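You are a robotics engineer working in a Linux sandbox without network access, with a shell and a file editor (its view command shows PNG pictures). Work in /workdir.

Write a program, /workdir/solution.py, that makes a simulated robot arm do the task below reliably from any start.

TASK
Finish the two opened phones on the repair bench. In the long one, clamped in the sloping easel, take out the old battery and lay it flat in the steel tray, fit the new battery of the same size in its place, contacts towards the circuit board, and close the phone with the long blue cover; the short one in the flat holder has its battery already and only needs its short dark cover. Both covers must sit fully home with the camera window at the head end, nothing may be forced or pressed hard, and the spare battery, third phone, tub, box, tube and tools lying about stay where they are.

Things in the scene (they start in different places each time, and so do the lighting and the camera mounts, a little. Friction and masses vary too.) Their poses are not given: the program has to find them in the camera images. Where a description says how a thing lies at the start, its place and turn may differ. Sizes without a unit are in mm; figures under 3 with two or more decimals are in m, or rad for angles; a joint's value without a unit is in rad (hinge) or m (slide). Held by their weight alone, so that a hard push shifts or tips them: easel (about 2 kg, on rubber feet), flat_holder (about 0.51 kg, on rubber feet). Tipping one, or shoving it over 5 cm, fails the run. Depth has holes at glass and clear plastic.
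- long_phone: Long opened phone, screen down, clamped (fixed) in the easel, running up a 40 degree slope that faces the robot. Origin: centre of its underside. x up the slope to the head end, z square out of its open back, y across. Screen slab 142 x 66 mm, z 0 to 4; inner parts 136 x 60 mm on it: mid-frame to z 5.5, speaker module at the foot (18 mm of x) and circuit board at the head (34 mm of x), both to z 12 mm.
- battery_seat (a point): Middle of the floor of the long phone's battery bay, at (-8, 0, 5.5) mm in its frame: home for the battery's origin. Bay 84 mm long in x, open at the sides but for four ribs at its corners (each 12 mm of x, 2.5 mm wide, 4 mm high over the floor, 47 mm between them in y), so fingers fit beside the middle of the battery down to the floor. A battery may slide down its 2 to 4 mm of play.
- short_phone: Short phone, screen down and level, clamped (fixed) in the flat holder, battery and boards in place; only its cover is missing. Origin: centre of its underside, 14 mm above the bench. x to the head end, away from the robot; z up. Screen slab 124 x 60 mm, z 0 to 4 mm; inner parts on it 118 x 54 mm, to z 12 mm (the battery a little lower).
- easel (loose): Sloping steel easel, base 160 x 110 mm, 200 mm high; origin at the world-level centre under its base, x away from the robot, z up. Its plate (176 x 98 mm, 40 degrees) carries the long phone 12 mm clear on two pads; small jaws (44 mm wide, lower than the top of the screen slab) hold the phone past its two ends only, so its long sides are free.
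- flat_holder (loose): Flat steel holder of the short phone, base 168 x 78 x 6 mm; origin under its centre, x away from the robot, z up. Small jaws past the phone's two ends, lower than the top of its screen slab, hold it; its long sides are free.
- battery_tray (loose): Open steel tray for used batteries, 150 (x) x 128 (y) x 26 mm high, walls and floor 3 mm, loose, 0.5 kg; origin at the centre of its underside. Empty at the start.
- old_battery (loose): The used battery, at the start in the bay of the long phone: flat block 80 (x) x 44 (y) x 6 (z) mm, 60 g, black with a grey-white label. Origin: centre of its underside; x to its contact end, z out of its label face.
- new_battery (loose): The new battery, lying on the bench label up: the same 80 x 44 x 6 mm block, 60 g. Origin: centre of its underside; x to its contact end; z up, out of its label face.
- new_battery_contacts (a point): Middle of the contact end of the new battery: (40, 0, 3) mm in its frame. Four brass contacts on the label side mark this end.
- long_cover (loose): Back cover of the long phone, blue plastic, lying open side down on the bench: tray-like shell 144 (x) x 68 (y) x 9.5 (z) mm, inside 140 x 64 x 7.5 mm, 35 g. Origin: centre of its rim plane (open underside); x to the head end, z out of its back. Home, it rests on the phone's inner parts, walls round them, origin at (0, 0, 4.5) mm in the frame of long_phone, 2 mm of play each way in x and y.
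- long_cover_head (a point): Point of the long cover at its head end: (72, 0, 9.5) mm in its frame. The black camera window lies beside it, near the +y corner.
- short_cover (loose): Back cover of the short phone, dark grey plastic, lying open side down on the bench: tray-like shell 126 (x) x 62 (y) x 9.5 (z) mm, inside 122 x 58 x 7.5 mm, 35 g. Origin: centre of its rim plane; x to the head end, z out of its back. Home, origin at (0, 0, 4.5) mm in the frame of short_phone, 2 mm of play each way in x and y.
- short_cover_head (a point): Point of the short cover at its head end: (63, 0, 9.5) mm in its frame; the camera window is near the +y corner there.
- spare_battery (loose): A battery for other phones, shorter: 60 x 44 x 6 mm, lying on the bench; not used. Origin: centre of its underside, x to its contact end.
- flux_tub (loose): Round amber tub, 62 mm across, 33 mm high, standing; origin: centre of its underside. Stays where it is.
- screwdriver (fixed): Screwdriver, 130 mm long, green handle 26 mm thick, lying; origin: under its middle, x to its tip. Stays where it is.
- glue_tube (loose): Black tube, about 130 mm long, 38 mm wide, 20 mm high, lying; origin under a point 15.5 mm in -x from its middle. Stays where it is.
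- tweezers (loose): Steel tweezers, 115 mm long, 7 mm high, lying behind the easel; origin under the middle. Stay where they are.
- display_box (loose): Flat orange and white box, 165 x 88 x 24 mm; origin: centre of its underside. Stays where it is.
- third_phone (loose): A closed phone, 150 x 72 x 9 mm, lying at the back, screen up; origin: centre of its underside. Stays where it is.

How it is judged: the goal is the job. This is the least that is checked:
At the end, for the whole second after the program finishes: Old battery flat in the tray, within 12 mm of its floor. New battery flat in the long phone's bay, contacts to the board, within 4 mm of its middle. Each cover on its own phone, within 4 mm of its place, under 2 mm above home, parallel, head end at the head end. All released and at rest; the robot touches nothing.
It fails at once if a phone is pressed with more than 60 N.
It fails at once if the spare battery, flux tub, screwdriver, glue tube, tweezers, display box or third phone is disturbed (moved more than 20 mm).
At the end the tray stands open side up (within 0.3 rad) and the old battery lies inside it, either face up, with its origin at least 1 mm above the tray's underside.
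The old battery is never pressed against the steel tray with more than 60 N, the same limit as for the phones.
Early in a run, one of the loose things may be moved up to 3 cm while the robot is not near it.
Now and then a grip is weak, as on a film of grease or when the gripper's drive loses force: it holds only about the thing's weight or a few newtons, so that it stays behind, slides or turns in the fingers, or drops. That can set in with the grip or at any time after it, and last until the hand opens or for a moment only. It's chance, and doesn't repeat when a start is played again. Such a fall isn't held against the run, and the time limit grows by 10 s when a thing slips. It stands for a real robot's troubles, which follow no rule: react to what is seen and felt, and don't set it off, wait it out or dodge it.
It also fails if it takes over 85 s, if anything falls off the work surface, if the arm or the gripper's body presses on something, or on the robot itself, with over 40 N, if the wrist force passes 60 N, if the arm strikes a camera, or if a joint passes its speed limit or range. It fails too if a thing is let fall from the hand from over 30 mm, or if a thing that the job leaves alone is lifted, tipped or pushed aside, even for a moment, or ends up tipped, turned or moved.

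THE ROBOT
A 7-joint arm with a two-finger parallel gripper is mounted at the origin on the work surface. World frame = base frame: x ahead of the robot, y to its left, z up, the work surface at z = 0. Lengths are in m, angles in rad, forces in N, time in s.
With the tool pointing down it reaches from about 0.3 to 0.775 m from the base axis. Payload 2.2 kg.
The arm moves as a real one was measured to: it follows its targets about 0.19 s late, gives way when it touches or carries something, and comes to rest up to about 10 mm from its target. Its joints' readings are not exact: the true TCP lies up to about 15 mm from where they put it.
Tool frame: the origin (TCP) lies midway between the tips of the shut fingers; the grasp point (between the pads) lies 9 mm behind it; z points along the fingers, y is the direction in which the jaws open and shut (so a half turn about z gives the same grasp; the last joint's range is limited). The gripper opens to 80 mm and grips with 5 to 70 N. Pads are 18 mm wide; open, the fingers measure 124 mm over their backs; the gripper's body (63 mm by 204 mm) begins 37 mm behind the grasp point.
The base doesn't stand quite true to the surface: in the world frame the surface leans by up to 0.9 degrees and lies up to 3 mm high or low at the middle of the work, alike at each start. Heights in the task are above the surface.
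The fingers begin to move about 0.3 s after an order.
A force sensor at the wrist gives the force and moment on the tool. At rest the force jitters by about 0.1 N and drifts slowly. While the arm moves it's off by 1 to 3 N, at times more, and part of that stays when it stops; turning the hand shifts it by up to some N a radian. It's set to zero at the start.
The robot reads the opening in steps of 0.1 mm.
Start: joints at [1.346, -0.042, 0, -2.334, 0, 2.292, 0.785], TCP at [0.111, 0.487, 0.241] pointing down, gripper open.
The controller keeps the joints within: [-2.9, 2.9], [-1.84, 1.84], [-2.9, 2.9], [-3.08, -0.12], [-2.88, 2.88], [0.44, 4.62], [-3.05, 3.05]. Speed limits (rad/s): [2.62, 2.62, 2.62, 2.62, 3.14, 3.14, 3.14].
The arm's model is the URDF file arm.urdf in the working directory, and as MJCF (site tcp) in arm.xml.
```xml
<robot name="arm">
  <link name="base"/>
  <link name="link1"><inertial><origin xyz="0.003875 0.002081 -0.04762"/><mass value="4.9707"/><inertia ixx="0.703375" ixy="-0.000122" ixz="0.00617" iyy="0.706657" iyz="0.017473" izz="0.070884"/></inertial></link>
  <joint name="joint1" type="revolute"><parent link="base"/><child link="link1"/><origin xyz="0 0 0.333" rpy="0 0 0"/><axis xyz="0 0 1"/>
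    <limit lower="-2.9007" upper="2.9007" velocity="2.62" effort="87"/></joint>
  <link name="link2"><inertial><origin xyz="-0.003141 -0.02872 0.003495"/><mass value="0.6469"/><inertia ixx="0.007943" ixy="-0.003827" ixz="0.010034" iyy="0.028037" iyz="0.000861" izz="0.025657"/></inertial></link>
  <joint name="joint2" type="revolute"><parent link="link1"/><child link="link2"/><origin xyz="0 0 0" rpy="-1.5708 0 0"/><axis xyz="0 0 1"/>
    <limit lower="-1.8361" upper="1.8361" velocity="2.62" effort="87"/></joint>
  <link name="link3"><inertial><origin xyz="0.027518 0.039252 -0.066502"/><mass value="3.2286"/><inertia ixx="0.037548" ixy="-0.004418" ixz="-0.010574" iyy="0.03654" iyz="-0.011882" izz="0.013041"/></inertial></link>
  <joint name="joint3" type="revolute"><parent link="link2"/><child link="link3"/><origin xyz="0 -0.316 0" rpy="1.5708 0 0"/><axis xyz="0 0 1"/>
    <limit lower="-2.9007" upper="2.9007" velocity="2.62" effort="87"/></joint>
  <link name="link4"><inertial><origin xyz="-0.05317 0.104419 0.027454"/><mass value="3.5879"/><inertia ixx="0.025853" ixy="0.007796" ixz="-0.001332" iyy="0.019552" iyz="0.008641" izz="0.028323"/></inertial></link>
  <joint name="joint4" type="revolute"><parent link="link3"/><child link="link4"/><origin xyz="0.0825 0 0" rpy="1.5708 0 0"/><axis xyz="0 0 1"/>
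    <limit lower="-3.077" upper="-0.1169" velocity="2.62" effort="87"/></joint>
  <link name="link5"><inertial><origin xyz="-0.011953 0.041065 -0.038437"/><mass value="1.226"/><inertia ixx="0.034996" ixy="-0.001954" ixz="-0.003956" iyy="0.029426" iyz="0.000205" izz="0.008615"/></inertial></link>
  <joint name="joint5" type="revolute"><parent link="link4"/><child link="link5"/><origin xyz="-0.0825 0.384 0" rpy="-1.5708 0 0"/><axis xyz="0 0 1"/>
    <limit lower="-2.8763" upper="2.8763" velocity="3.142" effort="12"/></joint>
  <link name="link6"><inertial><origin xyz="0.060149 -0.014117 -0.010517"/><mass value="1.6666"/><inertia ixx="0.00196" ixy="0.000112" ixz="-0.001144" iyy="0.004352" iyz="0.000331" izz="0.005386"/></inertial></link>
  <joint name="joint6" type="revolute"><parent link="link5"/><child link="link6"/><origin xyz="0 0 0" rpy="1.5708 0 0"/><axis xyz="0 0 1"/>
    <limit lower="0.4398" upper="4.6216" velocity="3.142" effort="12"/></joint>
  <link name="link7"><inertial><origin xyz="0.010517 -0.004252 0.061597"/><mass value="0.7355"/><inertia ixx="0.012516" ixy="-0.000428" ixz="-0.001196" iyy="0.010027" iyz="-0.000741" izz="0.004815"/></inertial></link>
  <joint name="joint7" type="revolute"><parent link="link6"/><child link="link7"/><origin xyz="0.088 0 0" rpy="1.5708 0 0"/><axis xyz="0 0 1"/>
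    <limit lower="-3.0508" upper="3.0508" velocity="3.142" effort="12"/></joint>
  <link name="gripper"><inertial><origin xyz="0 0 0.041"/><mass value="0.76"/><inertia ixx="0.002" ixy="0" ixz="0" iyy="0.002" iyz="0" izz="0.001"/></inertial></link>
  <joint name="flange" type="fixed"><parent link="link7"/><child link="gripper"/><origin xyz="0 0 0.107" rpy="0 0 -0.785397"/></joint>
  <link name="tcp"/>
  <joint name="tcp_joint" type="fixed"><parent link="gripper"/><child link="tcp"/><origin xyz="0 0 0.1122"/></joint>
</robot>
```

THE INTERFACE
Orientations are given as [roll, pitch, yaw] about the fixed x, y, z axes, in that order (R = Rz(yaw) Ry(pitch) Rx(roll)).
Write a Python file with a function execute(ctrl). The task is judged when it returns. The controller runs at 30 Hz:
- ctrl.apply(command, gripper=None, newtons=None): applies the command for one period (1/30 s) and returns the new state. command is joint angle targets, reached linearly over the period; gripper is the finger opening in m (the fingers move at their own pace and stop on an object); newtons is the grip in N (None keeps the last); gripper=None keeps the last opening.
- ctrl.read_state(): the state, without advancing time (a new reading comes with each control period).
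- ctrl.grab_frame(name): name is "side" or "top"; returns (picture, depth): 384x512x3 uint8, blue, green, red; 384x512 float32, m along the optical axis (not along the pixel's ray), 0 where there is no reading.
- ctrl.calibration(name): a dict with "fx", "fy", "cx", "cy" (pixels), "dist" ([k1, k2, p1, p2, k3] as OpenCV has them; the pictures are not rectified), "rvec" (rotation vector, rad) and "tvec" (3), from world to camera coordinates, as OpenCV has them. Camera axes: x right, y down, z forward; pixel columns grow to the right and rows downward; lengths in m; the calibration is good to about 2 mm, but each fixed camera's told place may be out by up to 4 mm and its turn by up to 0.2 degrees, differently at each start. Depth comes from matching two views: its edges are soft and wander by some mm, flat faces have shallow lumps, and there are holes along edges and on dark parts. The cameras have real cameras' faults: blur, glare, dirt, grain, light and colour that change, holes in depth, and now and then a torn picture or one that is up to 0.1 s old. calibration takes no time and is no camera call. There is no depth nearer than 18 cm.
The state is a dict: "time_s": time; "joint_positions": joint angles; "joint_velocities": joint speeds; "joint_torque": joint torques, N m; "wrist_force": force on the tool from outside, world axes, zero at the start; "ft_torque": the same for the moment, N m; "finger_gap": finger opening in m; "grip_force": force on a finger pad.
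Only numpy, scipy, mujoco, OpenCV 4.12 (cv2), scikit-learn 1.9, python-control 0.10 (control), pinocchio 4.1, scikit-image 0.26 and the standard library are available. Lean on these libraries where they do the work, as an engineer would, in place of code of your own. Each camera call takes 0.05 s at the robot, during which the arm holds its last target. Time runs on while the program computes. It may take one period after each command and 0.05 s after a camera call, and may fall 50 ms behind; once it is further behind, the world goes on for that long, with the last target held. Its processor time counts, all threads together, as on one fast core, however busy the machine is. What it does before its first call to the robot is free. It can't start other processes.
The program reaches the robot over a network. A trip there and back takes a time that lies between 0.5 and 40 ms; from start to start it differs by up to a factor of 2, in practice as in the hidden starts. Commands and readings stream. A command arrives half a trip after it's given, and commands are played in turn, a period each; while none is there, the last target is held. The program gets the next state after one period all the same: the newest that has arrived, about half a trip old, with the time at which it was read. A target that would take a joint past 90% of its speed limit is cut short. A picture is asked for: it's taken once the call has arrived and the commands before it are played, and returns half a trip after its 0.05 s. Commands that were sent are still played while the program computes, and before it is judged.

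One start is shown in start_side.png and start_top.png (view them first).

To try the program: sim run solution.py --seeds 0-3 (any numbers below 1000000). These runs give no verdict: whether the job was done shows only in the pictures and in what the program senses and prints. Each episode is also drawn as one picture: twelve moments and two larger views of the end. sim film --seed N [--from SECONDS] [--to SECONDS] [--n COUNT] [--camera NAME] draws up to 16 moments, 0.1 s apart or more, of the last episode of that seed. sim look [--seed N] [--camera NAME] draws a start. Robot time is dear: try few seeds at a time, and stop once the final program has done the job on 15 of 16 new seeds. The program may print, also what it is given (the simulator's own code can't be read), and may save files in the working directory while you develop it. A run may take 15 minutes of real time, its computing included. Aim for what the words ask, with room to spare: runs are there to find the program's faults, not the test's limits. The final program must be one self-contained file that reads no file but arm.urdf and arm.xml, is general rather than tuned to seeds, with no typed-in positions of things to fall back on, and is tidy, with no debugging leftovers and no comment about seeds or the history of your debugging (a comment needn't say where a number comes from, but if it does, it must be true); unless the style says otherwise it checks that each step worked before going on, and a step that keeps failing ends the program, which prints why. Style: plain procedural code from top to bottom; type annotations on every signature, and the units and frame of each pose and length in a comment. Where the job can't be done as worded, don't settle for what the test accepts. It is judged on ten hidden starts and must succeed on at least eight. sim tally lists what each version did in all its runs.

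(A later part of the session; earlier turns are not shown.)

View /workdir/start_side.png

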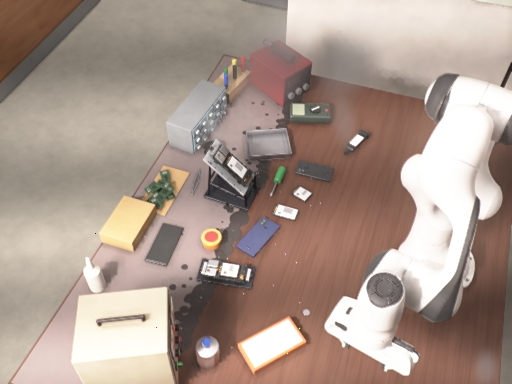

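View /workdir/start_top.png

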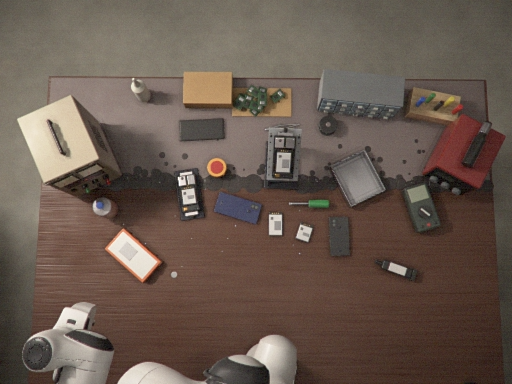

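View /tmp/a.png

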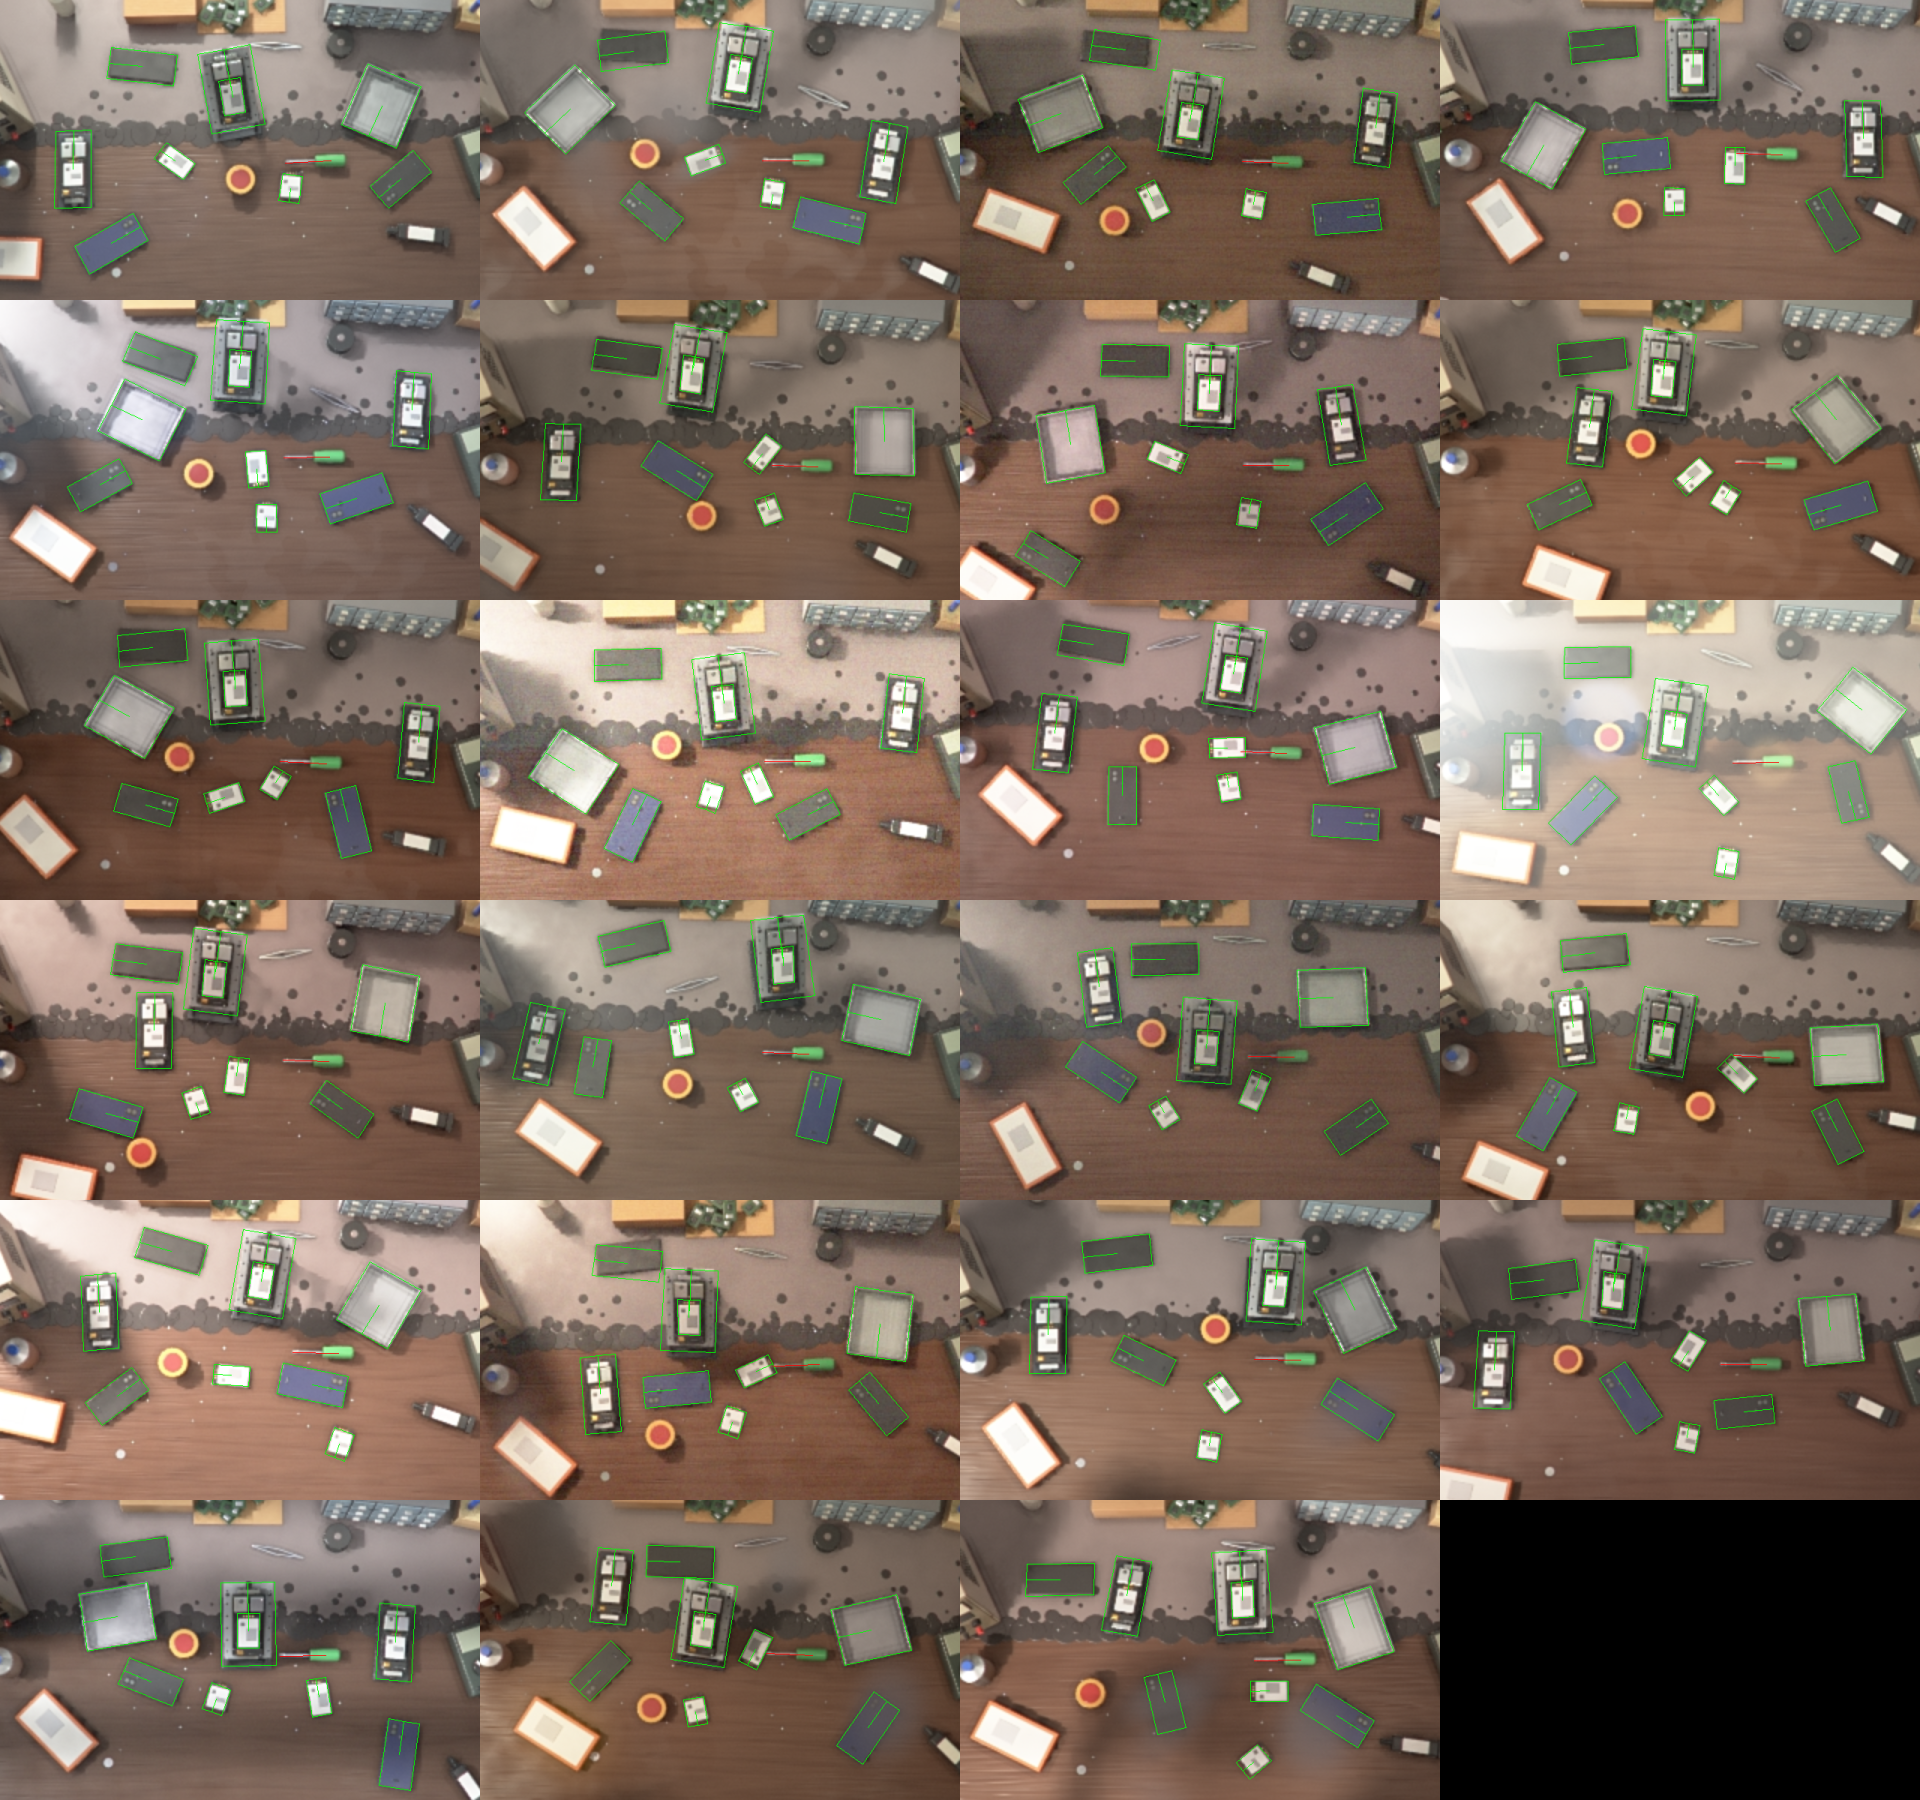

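```bash
cd /workdir; python - <<'E'
s=open('src/b_shapes.py').read()
a=s.index('THIRD_PHONE = Shape('); b=s.index('LONG_COVER = Shape(')
open('src/b_shapes.py','w').write(s[:a]+s[b:])
s=open('src/e_scene.py').read()
s=s.replace("    add(THIRD_PHONE.name, THIRD_PHONE, MAP_XY[..., 0] > 0.62)\n","").replace("def add(name: str, shape: Shape, where: Array | bool = True)","def add(name: str, shape: Shape)").replace("unclaimed(scene, name) & where)","unclaimed(scene, name))").replace("1 / contrast) > 1.3","1 / contrast) > 1.7").replace("around(pose, 0.04)","around(pose, 0.06)")
open('src/e_scene.py','w').write(s)
s=open('src/c_vision.py').read()
s=s.replace("spread += sample(view.image, pixels).mean(2).std(1)","spread += sample(view.image, pixels).std(1).max(1)")
open('src/c_vision.py','w').write(s)
s=open('src/d_arm.py').read()
s=s.replace('''# Doubt about the joints' zeros (rad) and about the base's place (m) and turn (rad) as the camera sees it.
ERROR_SPREAD = np.r_[[0.007] * 7, [0.004] * 3, [0.003] * 3]
''','''# Errors of the joints' zeros (rad), then of the base's place (m) and turn (rad) as the top camera sees it:
# the first guess, fitted to pictures of the hand and touches of the bench, and the doubt about it.
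ERROR_GUESS = np.r_[0.002, 0.0044, 0.011, -0.005, 0.022, -0.008, 0.009, np.zeros(6)]
ERROR_SPREAD = np.r_[0.003, 0.002, 0.003, 0.002, 0.005, 0.005, 0.005, 0.004, 0.004, 0.002, 0.002, 0.002, 0.002]
''').replace("error: Array = field(default_factory=lambda: np.zeros(13))     # in the order of ERROR_SPREAD","error: Array = field(default_factory=ERROR_GUESS.copy)")
s=s.replace("    held_width: float = 0.0   # m; 0 while the hand is empty\n","    opening: float = 0.08         # of the fingers, as last ordered (m)\n    part: Part | None = None      # what is in the hand\n    held: Array = field(default_factory=lambda: np.eye(4))   # that part's pose in the hand frame\n")
s=s.replace('''def servo(arm: Arm, setpoint: Array, opening: float | None = None, grip: float | None = None) -> None:''','''def servo(arm: Arm, setpoint: Array) -> None:''').replace("torque), opening, grip)","torque), arm.opening, GRIP)").replace("LAG = 5 ","GRIP = 40.0              # N\nLAG = 5 ")
s=s.replace('''    length = max(np.linalg.norm(twist[:3]), 0.04 * np.linalg.norm(twist[3:]))
    count = int(length / speed / PERIOD) + 1
''','''    seconds = max(np.linalg.norm(twist[:3]) / speed, np.linalg.norm(twist[3:]) / max(0.16, 4 * speed))
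    count = int(seconds / PERIOD) + 1
''')
s=s.replace('''def learn(''','''def follow(arm: Arm, joints: Array, move: Array) -> Array:
    """Joint readings (rad), close to the given ones, that shift the hand by move (m, bench axes)."""
    start = kinematics(arm, joints)[0]
    for share in np.r_[np.linspace(0, 1, 2 + int(np.linalg.norm(move) / 0.015))[1:], 1]:
        change = joint_step(arm, shift(*share * move) @ start, joints)[0]
        joints = np.clip(joints + change / max(1, np.abs(change).max() / 0.25), JOINT_LOW, JOINT_HIGH)
    return joints


def learn(''',1)
open('src/d_arm.py','w').write(s)
E
cat > src/f_plan.py <<'E'
# ------------------------------------------------------------------------------------- getting about

HOVER = 0.045        # distance from a part's place at which travel ends and careful moves begin (m)
# The underside of the gripper's body and of the bracket behind it (hand frame).
PALM = np.vstack([box_points((-24, 24), (-100, 100), (45, 45), 12), box_points((-33, 33), (-104, 104), (62, 62), 16),
                  box_points((-65, -33), (20, 112), (58, 58), 16)])


def hand_points(opening: float) -> Array:
    """Points (m, hand frame) on the outside of the hand with the fingers this far (m) apart."""
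    finger = np.vstack([box_points((-10, 10), (0, 12), (0, 0), 4), box_points((-11, 11), (17, 17), (14, 14), 4),
                        box_points((-12, 12), (23, 23), (26, 26), 4)]) + [0, opening / 2, 0]
    return np.vstack([PALM, finger, finger * [1, -1, 1]])


def part_points(part: Part) -> Array:
    """Points (m, its own frame) on a part's underside."""
    length, width, _ = part.shape.size
    return box_points((-length / 2, length / 2), (-width / 2, width / 2), (0, 0), 4)


def carried_points(arm: Arm) -> Array:
    """Points (m, hand frame) on the hand and on what it holds."""
    if arm.part is None:
        return hand_points(arm.opening)
    return np.vstack([hand_points(arm.part.shape.size[1] * MM), transform(arm.held, part_points(arm.part))])


def path_headroom(arm: Arm, path: Array, tight: Array, wide: Array) -> float:
    """Least room (m) along a joint path: by the tight height map near its ends, by the wide one between."""
    poses = [kinematics(arm, joints)[0] for joints in path[::2]]
    points = carried_points(arm)
    room = 1.0
    for pose in poses:
        from_end = min(np.linalg.norm(pose[:2, 3] - end[:2, 3]) for end in (poses[0], poses[-1]))
        room = min(room, headroom(tight if from_end < 0.035 else wide, transform(pose, points)))
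    return room


def travel(arm: Arm, scene: Scene, goal: Array | None) -> None:
    """Move to the goal's joint readings (rad) by the lowest way that clears everything."""
    if goal is None:
        raise Failure("a place that the hand must go to is out of the arm's range")
    tight = obstacles(scene)
    wide = np.maximum(grown(tight, 0.018) + 0.012, 0.02)
    ends = (arm.setpoints[0], goal)
    heights = [kinematics(arm, joints)[0][2, 3] for joints in ends]
    best = (-np.inf, None)
    for level in (0.0, 0.08, 0.12, 0.17, 0.22, 0.28):
        stations = [follow(arm, joints, np.array([0, 0, level - z])) for joints, z in zip(ends, heights) if z < level]
        path = timed_path(arm, stations + [goal], 0.6)
        room = path_headroom(arm, path, tight, wide)
        best = max(best, (room, path), key=lambda option: option[0])
        if room > 0:
            break
    if best[0] < -0.015:
        raise Failure("there is no clear way for the hand")
    for joints in best[1]:
        servo(arm, joints)
        if np.linalg.norm(arm.forces[0]) > 20:
            stay_put(arm)
            raise Failure("the hand met something on its way")
    wait(arm, LAG * PERIOD)
    tare(arm)


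def leaning_pose(bearing: float, radius: float, height: float) -> Array:
    """A hand pose at this bearing (rad), radius and height (m), leaning so that the top camera sees the fingers."""
    return turn(z=bearing) @ shift(radius, 0, height) @ turn(y=-SLOPE)


def stand_back(arm: Arm, scene: Scene, wanted: list[tuple[Shape, Array]]) -> None:
    """Go to the nearest place from which the arm hides little of the wanted things, and look."""
    top = scene.cameras[0]
    here = hand_pose(arm)
    best = (np.inf, None)
    for bearing in np.arange(-0.9, 0.91, 0.15):
        pose = leaning_pose(bearing, 0.47, 0.26)
        joints = solve_joints(arm, pose)
        mask = arm_mask(arm, joints, top).astype(np.float32)
        hidden = 0.0
        for shape, place in wanted:
            length, width, height = shape.size
            face = box_points((-length / 2, length / 2), (-width / 2, width / 2), (height, height), 12)
            hidden += max(sample(mask, project(top, transform(place, face)[None])[0]).mean() - 0.2, 0)
        cost = 3 * hidden + np.linalg.norm(pose[:2, 3] - here[:2, 3])
        best = min(best, (cost, joints), key=lambda option: option[0])
    travel(arm, scene, best[1])
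    look(arm, scene)


def fits_as_held(part: Part, held: Array) -> bool:
    """Whether a part at this pose in the hand frame can be taken home without a fresh grip."""
    twist = twist_between(np.eye(4), held)
    return abs(twist[0]) < part.off_centre + 0.004 and abs(twist[4]) < 0.12 and abs(twist[5]) < 0.07


def plan_grip(arm: Arm, scene: Scene, part: Part, pose: Array) -> tuple[Array, float]:
    """Hand pose and finger opening (m) for a part lying on the bench at pose.

    Best is a square grip at the middle. Where the hand would touch a neighbour, it is shifted along
    the part, turned (the jaws then turn the part) or leant.
    """
    length, width, _ = np.array(part.shape.size) * MM
    options = []
    for along in np.arange(-1, 1.01, 0.2) * (length / 2 - 0.011):
        for lean in (0.0, 0.25, -0.25, 0.5, -0.5):
            for skew in np.radians([0, 7, -7, 14, -14, 24, -24, 34, -34, 180]):
                opening = min(part.opening + 0.04 * abs(np.sin(skew)), 0.08)
                needed = width / abs(np.cos(skew)) + 0.018 * abs(np.tan(skew))
                reach = abs(along) + width / 2 * abs(np.tan(skew))
                if needed + 0.008 < opening and reach < length / 2 - 0.01:
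                    cost = abs(along) / 0.02 + 8 * min(abs(skew), 1.5) + 16 * abs(lean) + 6 * (abs(along) > part.off_centre)
                    options.append((cost, along, lean, skew, opening))
    heights = obstacles(scene, part.name)
    for margin in (0.009, 0.003):
        roomy = grown(heights, margin)
        for _, along, lean, skew, opening in sorted(options):
            hand = pose @ shift(along, 0, 0.009 * abs(np.sin(lean))) @ turn(z=skew) @ turn(y=lean)
            points = transform(hand, hand_points(opening))
            if headroom(roomy, points) > margin / 2 and solve_joints(arm, hand) is not None:
                return hand, opening
    raise Failure(f"there is no room for the hand round the {part.name}")


def way_out(arm: Arm, scene: Scene) -> Array:
    """Shortest level shift (m, bench axes) after which the held part can be lifted clear of its neighbours."""
    heights = obstacles(scene)
    roomy = grown(heights, 0.003)
    hand = aimed_pose(arm)
    part = transform(hand @ arm.held, part_points(arm.part))
    fingers = transform(hand, hand_points(arm.state["finger_gap"]))
    for distance in np.arange(0, 0.07, 0.006):
        for angle in np.arange(0, 2 * np.pi, np.pi / 8):
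            move = distance * np.array([np.cos(angle), np.sin(angle), 0])
            swept = fingers + np.linspace(0, 1, 6)[:, None, None] * move
            if headroom(roomy, part + move) > 0 and headroom(heights, swept) > 0:
                return move
    return np.zeros(3)


def free_place(scene: Scene, part: Part, near: Array) -> Array:
    """Pose on the bench, close to the pose near, where a part can be laid down and gripped again."""
    heights = obstacles(scene)
    low, tall = (cv2.distanceTransform((heights < limit).astype(np.uint8), cv2.DIST_L2, 5) * CELL for limit in (0, 0.04))
    free = WITHIN_REACH & (MAP_RADIUS > 0.33) & (MAP_RADIUS < 0.58) & (MAP_XY[..., 0] > 0.25)
    free &= (low > max(part.shape.size[0] * MM / 2 + 0.018, 0.07)) & (tall > 0.14)
    if not free.any():
        raise Failure(f"there is no free place to lay the {part.name} down")
    x, y = MAP_XY[free][np.linalg.norm(MAP_XY[free] - near[:2, 3], axis=1).argmin()]
    return shift(x, y) @ turn(z=np.arctan2(y, x))


E
cat > src/g_hand.py <<'E'
# ------------------------------------------------------------------------------------------ handling

TOUCH = 3.0          # force that counts as meeting a surface (N)
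WALL_TOUCH = 2.0     # the same sideways, well under what slides the flat holder (N)
BUMP = 12.0          # force that stops a move through free space (N)
OVERSHOOT = 0.0035   # how far past home, in x and y, a part's first corner is lowered (m)


def check_grip(arm: Arm) -> None:
    """Setback if the fingers have closed on nothing."""
    if arm.state["finger_gap"] < arm.part.shape.size[1] * MM - 0.004:
        name, arm.part = arm.part.name, None
        raise Setback(f"the {name} slipped out of the fingers")


def close_fingers(arm: Arm, rise: Array) -> None:
    """Shut the fingers, first rising to the hand pose rise, and then giving way to what they meet."""
    arm.opening = 0.0
    glide(arm, rise, 0.02, np.inf)
    gaps = []
    while len(gaps) < 45 and not (len(gaps) > 5 and np.ptp(gaps[-4:]) < 0.0003 and arm.state["grip_force"] > 1):
        if np.linalg.norm(contact_force(arm)) > 2 * TOUCH:
            stay_put(arm)
        wait(arm, PERIOD)
        gaps.append(arm.state["finger_gap"])
    stay_put(arm)


def let_go(arm: Arm, scene: Scene, up: Array) -> None:
    """Open the fingers, note where the part was left, and draw back along up (unit vector, bench frame)."""
    part, arm.part = arm.part, None
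    scene.things[part.name] = (part.shape, hand_pose(arm) @ arm.held)
    arm.opening = min(max(part.opening, arm.state["finger_gap"] + 0.01), 0.08)
    for _ in range(40):
        wait(arm, PERIOD)
        if arm.state["finger_gap"] > arm.opening - 0.002:
            break
    else:
        raise Failure("the fingers do not open")
    draw_back(arm, up)


def draw_back(arm: Arm, up: Array) -> None:
    """Move the hand off along up (unit vector, bench frame), stopping if it catches."""
    if glide(arm, shift(*HOVER * up) @ aimed_pose(arm), 0.1, 2 * BUMP, -up):
        raise Setback("the hand caught on something as it drew back")


def lower(arm: Arm, goal: Array, up: Array, short: float, past: float, speed: float) -> float | None:
    """Bring the hand down against up (unit vector, bench frame) to a pose, feeling for the last part of the way.

    It slows to speed (m/s) when short (m) of the pose and gives up when past (m) it. Returns how far
    above the pose (m) it met something, or None.
    """
    if not glide(arm, shift(*short * up) @ goal, 0.09, 2 * TOUCH, up):
        if not glide(arm, shift(*-past * up) @ goal, speed, TOUCH, up):
            return None
    return float((hand_pose(arm) - goal)[:3, 3] @ up)


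def hover_over(arm: Arm, scene: Scene, hand: Array, up: Array) -> None:
    """Travel to HOVER short of a hand pose, along up (unit vector, bench frame)."""
    joints = solve_joints(arm, hand)
    travel(arm, scene, None if joints is None else follow(arm, joints, HOVER * up))


def renew_easel(scene: Scene) -> None:
    """Renew the easel's pose from its head end, with the hand hovering over it."""
    last = scene.things[EASEL.name][1]
    pose, _, found = fit_edges(scene.views[:1], EASEL.edges, last, ON_BENCH / 2)
    if found < 0.6:
        pose, _, found = fit_edges(scene.views[:1], EASEL.edges, last, ON_BENCH * [4, 4, 1, 1, 1, 2])
    if found > 0.6 and np.abs(twist_between(last, pose)[:2]).max() > 0.003:
        scene.things[EASEL.name] = (EASEL, pose)
        scene.things[OLD_BATTERY.name] = (BATTERY, pose @ inverse(last) @ scene.things[OLD_BATTERY.name][1])
        raise Setback("the easel has been moved")


def pick(arm: Arm, scene: Scene, part: Part) -> None:
    """Grip a part where it lies and lift it clear."""
    shape, pose = scene.things[part.name]
    up = pose[:3, 2]
    on_bench = pose[2, 3] < 0.002
    on_floor = on_bench or shape is BATTERY
    hand, arm.opening = plan_grip(arm, scene, part, pose) if on_bench else (pose, part.opening)
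    hover_over(arm, scene, hand, up)
    if up[2] < 0.9:
        look(arm, scene)
        if part is OLD_BATTERY:
            renew_easel(scene)
        glide(arm, shift(*0.02 * up) @ hand, 0.09, BUMP)
    height = lower(arm, hand, up, 0.006, 0.008 if on_floor else 0.0, 0.015)
    print('  touch',part.name,height,twist_between(pose,hand).round(3),arm.state['time_s'])#DBG
    if (height is None and on_floor) or (height or 0) > 0.0045:
        draw_back(arm, up)
        raise Setback(f"the fingertips did not come down beside the {part.name}")
    if on_floor:
        learn_height(arm, -height)
    close_fingers(arm, shift(*0.0008 * up) @ hand_pose(arm))

    # The jaws centre the part and turn it square; any angle that is left shows in the gap.
    width = shape.size[1] * MM
    held = inverse(hand) @ pose
    skew, gap = np.arcsin(held[1, 0]), arm.state["finger_gap"]
    angles = np.linspace(0, abs(skew), 20)
    left = np.interp(gap - 0.0012, width / np.cos(angles) + 0.018 * np.tan(angles), angles)
    grip = (inverse(pose) @ hand)[0, 3]
    arm.part = part
    arm.held = inverse(hand) @ pose @ shift(grip) @ turn(z=np.sign(held[0, 0]) * (np.sign(skew) * left - skew)) @ shift(-grip)
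    arm.held = shift(z=-0.0008) @ arm.held
    del scene.things[part.name]
    print('  grip',gap,arm.state['grip_force'],contact_force(arm).round(1),twist_between(hand,hand_pose(arm)).round(4),arm.state['time_s'])#DBG
    check_grip(arm)
    if on_bench:
        move = way_out(arm, scene)
        if move.any():
            print('  way out',move)#DBG
            glide(arm, shift(*move + 0.001 * up) @ aimed_pose(arm), 0.06, BUMP)
    draw_back(arm, up)
    check_grip(arm)


def lay_down(arm: Arm, scene: Scene, place: Array) -> None:
    """Lay the held part on a level surface, at the pose place."""
    hand, up = place @ inverse(arm.held), place[:3, 2]
    hover_over(arm, scene, hand, up)
    check_grip(arm)
    height = lower(arm, hand, up, 0.008, 0.008, 0.02)
    print('  lay',height,arm.state['time_s'])#DBG
    check_grip(arm)
    if height is None or height > 0.025:
        draw_back(arm, up)
        raise Setback(f"the {arm.part.name} did not come to rest where it should")
    let_go(arm, scene, up)


def inspect_grip(arm: Arm, scene: Scene) -> None:
    """Measure how the part sits in the leaning hand; Setback if it cannot be fitted like that."""
    look(arm, scene)
    check_grip(arm)
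    part, hand = arm.part, hand_pose(arm)
    guess = hand @ arm.held
    pose, _, found = fit_edges(scene.views, part.shape.edges, guess, np.array([0.012, 0.002, 0.001, 0.005, 0.06, 0.015]))
    print('  inspect',round(found,2),(twist_between(guess,pose)*1e3).round(1),arm.state['time_s'])#DBG
    if abs(twist_between(guess, pose)[4]) < 0.04:
        guess = guess @ shift(twist_between(guess, pose)[0])
        pose, _, found = fit_edges(scene.views, part.shape.edges, guess, np.array([0.002, 0.002, HELD, HELD, HELD, 0.008]))
        print('     then',round(found,2),(twist_between(hand@arm.held,pose)*1e3).round(1))#DBG
    if found < 0.5:
        raise Setback(f"the {part.name} is not seen where it should be in the hand")
    arm.held = inverse(hand) @ pose
    if not fits_as_held(part, arm.held):
        raise Setback(f"the {part.name} has slipped in the fingers")


def take_to_tray(arm: Arm, scene: Scene) -> None:
    """Lay the held battery flat in the middle of the tray."""
    if hand_pose(arm)[2, 2] < 0.9:
        inspect_grip(arm, scene)
        refind(scene, TRAY.name)
    home = home_of(scene, arm.part)
    heights = grown(obstacles(scene, TRAY.name), 0.015)
    bearing = np.arctan2(home[1, 3], home[0, 3])
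    places = sorted((home @ turn(z=angle) for angle in np.arange(8) * np.pi / 4),
                    key=lambda place: -np.cos(yaw_of(place) - bearing))
    for place in places:
        hand = place @ inverse(arm.held)
        if headroom(heights, transform(hand, PALM)) > 0.005 and solve_joints(arm, hand) is not None:
            return lay_down(arm, scene, place)
    raise Failure("there is no room for the hand over the tray")


def seating_pose(arm: Arm, home: Array, corner: Array, tilt: float) -> Array:
    """Hand pose that puts the held part's first corner at corner (m from its place at home, in home's frame).

    tilt is the share of the part's full tilt.
    """
    pivot = shift(*arm.part.corner)
    return home @ shift(*corner) @ pivot @ turn(*tilt * np.array(arm.part.tilt)) @ inverse(pivot) @ inverse(arm.held)


def corner_now(arm: Arm, home: Array) -> Array:
    """Where the held part's first corner is (m from its place at home, in home's frame)."""
    corner = np.r_[arm.part.corner, 0]
    return transform(inverse(home) @ hand_pose(arm) @ arm.held, corner) - corner


def seat(arm: Arm, home: Array, deeper: float, twist: float) -> bool:
    """Fit the held part by touch; True if it came fully home.

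    One corner is lowered past the walls that it must go between, slid back to each wall in turn and
    centred in its play; then the part is levelled and let down. deeper (m) lowers the corner further,
    and twist (rad) turns the part about it.
    """
    part, up = arm.part, home[:3, 2]
    home = home @ shift(*part.corner) @ turn(z=twist) @ inverse(shift(*part.corner))
    corner = np.array([OVERSHOOT, OVERSHOOT, part.dip - deeper])
    if lower(arm, seating_pose(arm, home, corner, 1), up, 0.006, 0.0, 0.015) is not None:
        corner[2] = corner_now(arm, home)[2] + 0.001
        print('  early contact',corner_now(arm,home).round(4))#DBG
        glide(arm, seating_pose(arm, home, corner, 1), 0.02, np.inf)
    else:
        tare(arm)
    for axis in (0, 1):
        corner[axis] = -part.play[axis] - 0.006
        if not glide(arm, seating_pose(arm, home, corner, 1), 0.01, WALL_TOUCH, home[:3, axis]):
            print('  no wall',axis)#DBG
            return False
        corner[axis] = corner_now(arm, home)[axis] + part.play[axis]
        print('  wall',axis,(corner*1e3).round(1),(corner_now(arm,home)*1e3).round(1),(contact_force(arm)@home[:3,:3]).round(1),arm.state['time_s'])#DBG
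        glide(arm, seating_pose(arm, home, corner, 1), 0.02, np.inf)
    corner[2] = 0.0025
    touched = glide(arm, seating_pose(arm, home, corner, 0), 0.02, 2 * TOUCH, up)
    print('  level',touched,(twist_between(home,hand_pose(arm)@arm.held)*1e3).round(1),(contact_force(arm)@home[:3,:3]).round(1))#DBG
    corner[2] = -0.005
    touched = touched or glide(arm, seating_pose(arm, home, corner, 0), 0.01, 2 * TOUCH, up)
    print('  down',touched,(twist_between(home,hand_pose(arm)@arm.held)*1e3).round(1),(contact_force(arm)@home[:3,:3]).round(1),arm.state['time_s'])#DBG
    return touched and (inverse(home) @ hand_pose(arm) @ arm.held)[2, 3] < 0.0022


def take_to_phone(arm: Arm, scene: Scene) -> None:
    """Carry the held part to its phone, fit it and let go."""
    part = arm.part
    home = home_of(scene, part)
    up = home[:3, 2]
    for deeper, twist in ((0.0, 0.0), (0.001, 0.016), (0.001, -0.016)):
        if part.stand is HOLDER:
            bearing, radius = np.arctan2(home[1, 3], home[0, 3]), np.linalg.norm(home[:2, 3])
            travel(arm, scene, solve_joints(arm, leaning_pose(bearing, np.clip(radius - 0.16, 0.47, 0.52), 0.13)))
            inspect_grip(arm, scene)
        if part.stand is HOLDER or not deeper:
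            hover_over(arm, scene, seating_pose(arm, home, np.array([OVERSHOOT, OVERSHOOT, 0]), 1), up)
        if part.stand is EASEL:
            inspect_grip(arm, scene)
        check_grip(arm)
        seated = seat(arm, home, deeper, twist)
        check_grip(arm)
        if seated:
            return let_go(arm, scene, up)
        print(f"the {part.name} did not go home")
        draw_back(arm, up)
    raise Setback(f"the {part.name} does not fit as it is held")


E
cat > src/z_main.py <<'E'
# ------------------------------------------------------------------------------------------- the job

TRIES = 4


def seen_on_phone(scene: Scene, part: Part, stand: Shape, seat_pose: Array) -> Array | None:
    """Pose of a part lying at or near seat_pose (in the stand's frame), or None if it is not seen there."""
    guess = scene.things[stand.name][1] @ seat_pose
    for spread in ([0.002, 0.002, 0.001, 0.01, 0.02, 0.015], [0.012, 0.006, 0.003, 0.04, 0.06, 0.08]):
        pose, _, found = fit_edges(scene.views, part.shape.edges, guess, np.array(spread))
        print('  on phone',part.name,round(found,2),(twist_between(guess,pose)*1e3).round(1))#DBG
        if found > 0.6 and (part.shape is BATTERY or window_contrast(scene.views, part.shape, pose) > 1.7):
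            return pose
    return None


def is_home(scene: Scene, part: Part) -> bool:
    """Whether the newest pictures show the part where it belongs."""
    home = home_of(scene, part)
    if part is OLD_BATTERY:
        inside = footprint(home, (-50, 50), (-40, 40))
        return any(search(scene, shape, inside) is not None for shape in (BATTERY, BATTERY_BACK))
    pose = seen_on_phone(scene, part, part.stand, part.home)
    return pose is not None and bool((np.abs(twist_between(home, pose)) < [0.0045, 0.004, 0.003, 0.06, 0.035, 0.05]).all())


def find_again(arm: Arm, scene: Scene, part: Part) -> None:
    """Find a part that is not where it was, on its phone or anywhere on the bench, looking from both sides."""
    stand, seat_pose = (EASEL, BATTERY_SEAT) if part is OLD_BATTERY else (part.stand, part.home)
    scene.things.pop(part.name, None)
    for _ in range(2):
        pose = seen_on_phone(scene, part, stand, seat_pose)
        shape = part.shape
        if pose is None:
            pose = search(scene, shape, unclaimed(scene, part.name))
        if pose is None and part is OLD_BATTERY:
            shape, pose = BATTERY_BACK, search(scene, BATTERY_BACK, unclaimed(scene, part.name))
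        if pose is not None:
            scene.things[part.name] = (shape, pose)
            return
        other_side = -0.8 * np.sign(hand_pose(arm)[1, 3])
        travel(arm, scene, solve_joints(arm, leaning_pose(other_side, 0.47, 0.26)))
        look(arm, scene)
    raise Failure(f"the {part.name} is lost, or lies face down or where it cannot be gripped")


def in_view_for(scene: Scene, parts: tuple[Part, ...]) -> list[tuple[Shape, Array]]:
    """The things that must be seen to deal with these parts."""
    names = {name for part in parts for name in (part.name, part.stand.name)}
    return [scene.things[name] for name in sorted(names) if name in scene.things]


def renew(arm: Arm, scene: Scene, part: Part) -> None:
    """Renew the poses of a part and of its stand from the newest pictures."""
    if not refind(scene, part.stand.name) and part.stand is not TRAY:
        print(f"the {part.stand.name} is not seen well; keeping its last pose")
    on_bench = part.name in scene.things and scene.things[part.name][1][2, 3] < 0.002
    if not (on_bench and refind(scene, part.name)):
        find_again(arm, scene, part)


def bring_home(arm: Arm, scene: Scene, part: Part, following: tuple[Part, ...]) -> None:
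    """Move one part to its place and see that it is there, trying again after a setback."""
    for _ in range(TRIES):
        try:
            pick(arm, scene, part)
            if part is OLD_BATTERY:
                take_to_tray(arm, scene)
            elif fits_as_held(part, arm.held):
                take_to_phone(arm, scene)
            else:
                raise Setback(f"the {part.name} had room only for an awkward grip")
            stand_back(arm, scene, in_view_for(scene, (part, *following)))
            if is_home(scene, part):
                return
            print(f"the {part.name} is not seen in its place")
        except Setback as setback:
            print(setback)
            print(arm.state['time_s'])#DBG
            if arm.part is not None:
                with suppress(Setback):
                    place = free_place(scene, part, hand_pose(arm))
                    lay_down(arm, scene, place)
                    scene.things[part.name] = (part.shape, place)
            if arm.part is not None:
                raise Failure(f"the {part.name} could not be laid down again") from setback
            stand_back(arm, scene, in_view_for(scene, (part,)))
            if is_home(scene, part):
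                return
        renew(arm, scene, part)
    raise Failure(f"the {part.name} is still not in its place after {TRIES} tries")


def execute(ctrl: Any) -> None:
    """Do the job; if it cannot be finished, print why."""
    model = mujoco.MjModel.from_xml_path("arm.xml")
    cameras = [open_camera(ctrl, name) for name in ("top", "side")]
    arm = open_arm(ctrl, model)
    try:
        scene = first_survey(arm, cameras)
        for index, part in enumerate(PARTS):
            if index:
                renew(arm, scene, part)
            bring_home(arm, scene, part, PARTS[index + 1:index + 2])
            print(f"{arm.state['time_s']:.1f} s: the {part.name} is in its place")
    except (Failure, Setback) as failure:
        stay_put(arm)
        wait(arm, 0.2)
        print(f"stopped: {failure}")
E
python - <<'E'
s=open('src/a_head.py').read()
s=s.replace("from dataclasses","from contextlib import suppress\nfrom dataclasses"); open('src/a_head.py','w').write(s)
s=open('src/d_arm.py').read()
s=s.replace("speeds: list[float]) -> Array","speed: float) -> Array").replace("speeds limits the hand's speed (m/s) on the way to each station.","speed (m/s) limits the hand's.").replace("for station, speed in zip(stations, speeds):","for station in stations:"); open('src/d_arm.py','w').write(s)
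E
cat > dev/tail.py <<'E'


_execute=execute
def execute(ctrl):
    import pickle
    class R:
        def __init__(s): s.log=[]; s.frames=[]
        def calibration(s,n): return ctrl.calibration(n)
        def read_state(s): r=ctrl.read_state(); s.log.append(('r',r)); return r
        def apply(s,*a): r=ctrl.apply(*a); s.log.append(('a',r,a)); return r
        def grab_frame(s,n): r=ctrl.grab_frame(n); s.log.append(('g',r,n)); return r
    r=R()
    try: _execute(r)
    finally:
        k=abs(ctrl.calibration('top')['tvec'][0]*10); print('log %08.5f'%k)
        pickle.dump((r.log,{n:ctrl.calibration(n) for n in('top','side')}),open('/workdir/data/run_%08.5f.pkl'%k,'wb'))
E
cat > dev/build.sh <<'E'
cd /workdir; cat src/*.py dev/tail.py > dev/dbg.py; cat src/*.py | grep -v '#DBG' > solution.py
E
cat > dev/t10.py <<'E'
from t9 import *
for k,d in enumerate(recs()):
    arm,sc=start(d); print(k,end=' ')
    for p in S.PARTS[1:]:
        t0=time.process_time(); T=sc.things[p.name][1]
        try:
            h,o=S.plan_grip(arm,sc,p,T); tw=S.twist_between(T,h); arm.setpoints=[S.solve_joints(arm,h)]; arm.part=p; arm.held=S.inverse(h)@T; sv=sc.things.pop(p.name); arm.state=dict(arm.state,finger_gap=p.shape.size[1]/1e3)
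            w=S.way_out(arm,sc); S.free_place(sc,p,T); sc.things[p.name]=sv
            print(f'| {tw[0]*1e3:4.0f} lean {tw[4]*57.3:3.0f} skew {tw[5]*57.3:4.0f} out {np.linalg.norm(w)*1e3:2.0f} {time.process_time()-t0:.2f}s',end=' ')
        except S.Failure as e: print('|',e,end=' ')
    print()
E
cd dev; export OMP_NUM_THREADS=1 OPENBLAS_NUM_THREADS=1; python t10.py
```

```text
0 |   12 lean   0 skew   14 out  0 0.02s |    0 lean   0 skew    0 out  0 0.02s |    0 lean   0 skew    0 out 24 0.02s 
1 |   -6 lean   0 skew    0 out  0 0.01s |    0 lean   0 skew   -0 out 66 0.02s |   -0 lean  -0 skew   -0 out 36 0.02s 
2 |   -6 lean   0 skew   -0 out  0 0.02s |    0 lean   0 skew    0 out 66 0.02s |   -0 lean   0 skew    0 out 24 0.02s 
3 |   -6 lean   0 skew    0 out 24 0.02s |   -0 lean   0 skew   -0 out  0 0.01s |   10 lean  -0 skew    0 out  0 0.01s 
4 |    0 lean   0 skew   -0 out  0 0.01s |    0 lean  -0 skew    0 out 60 0.02s |   -0 lean   0 skew    0 out 66 0.02s 
5 |   -6 lean   0 skew   34 out  0 0.02s |   24 lean  14 skew    7 out 66 0.03s |   21 lean  -0 skew   14 out 54 0.02s 
6 |  -12 lean   0 skew   24 out  0 0.02s |   -0 lean   0 skew   -0 out 30 0.02s |  -21 lean   0 skew   14 out  0 0.02s 
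7 |   -0 lean   0 skew   -0 out  0 0.01s |    0 lean  -0 skew    0 out 54 0.02s |   -0 lean   0 skew    0 out  0 0.02s 
8 |   -0 lean   0 skew   -0 out  0 0.01s |    0 lean  -0 skew   -0 out  0 0.02s |    0 lean  -0 skew    7 out  0 0.01s 
9 |   -0 lean  -0 skew   -0 out  0 0.01s |   -0 lean  -0 skew    0 out  0 0.02s |    0 lean   0 skew   -0 out  0 0.01s 
10 |    6 lean  28 skew   33 out 18 0.11s |    0 lean   0 skew    0 out 36 0.02s |    0 lean   0 skew   -0 out 18 0.02s 
11 |   -0 lean   0 skew    0 out  0 0.01s |    0 lean  -0 skew    0 out  0 0.02s |    0 lean   0 skew    7 out  0 0.02s 
12 |    0 lean   0 skew   -0 out  0 0.01s |  -12 lean   0 skew    0 out 48 0.02s |    0 lean   0 skew   -0 out  0 0.02s 
13 |    0 lean   0 skew   -0 out  0 0.01s |   -0 lean   0 skew    0 out  0 0.02s |    0 lean   0 skew    0 out  0 0.02s 
14 |   -6 lean -14 skew   34 out  0 0.04s |    0 lean   0 skew   -0 out 42 0.02s |    0 lean   0 skew   -0 out  0 0.01s 
15 |  -12 lean -14 skew  -34 out 12 0.04s |   -0 lean   0 skew   -0 out 66 0.02s |    0 lean  -0 skew   -0 out  0 0.01s 
16 |    0 lean  -0 skew   -0 out  0 0.01s |  -12 lean   0 skew    0 out  0 0.05s |   -0 lean   0 skew    0 out  0 0.01s 
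17 |   -0 lean   0 skew  -24 out 12 0.02s |   61 lean  29 skew   -0 out 30 0.06s |   -0 lean  -0 skew   -0 out 30 0.02s 
18 |    0 lean  -0 skew   -0 out  0 0.01s |   -0 lean  -0 skew   -0 out 18 0.02s |    0 lean   0 skew    0 out  0 0.01s 
19 |  -12 lean   0 skew    7 out  0 0.01s |   -0 lean   0 skew   -0 out 24 0.02s |   -0 lean  -0 skew   -0 out  0 0.01s 
20 |    0 lean   0 skew   -0 out  0 0.01s |    0 lean   0 skew   -0 out 54 0.02s |    0 lean   0 skew   -0 out 54 0.02s 
21 | there is no room for the hand round the new battery |    0 lean   0 skew    0 out  0 0.02s |   -0 lean  -0 skew    0 out  0 0.02s 
22 |   12 lean  14 skew   34 out  0 0.04s |   -0 lean  -0 skew    0 out  0 0.02s |    0 lean   0 skew   -0 out 36 0.02s 
23 |   -0 lean   0 skew    0 out  0 0.01s |    0 lean   0 skew    0 out  0 0.02s |    0 lean   0 skew    0 out 30 0.02s
```

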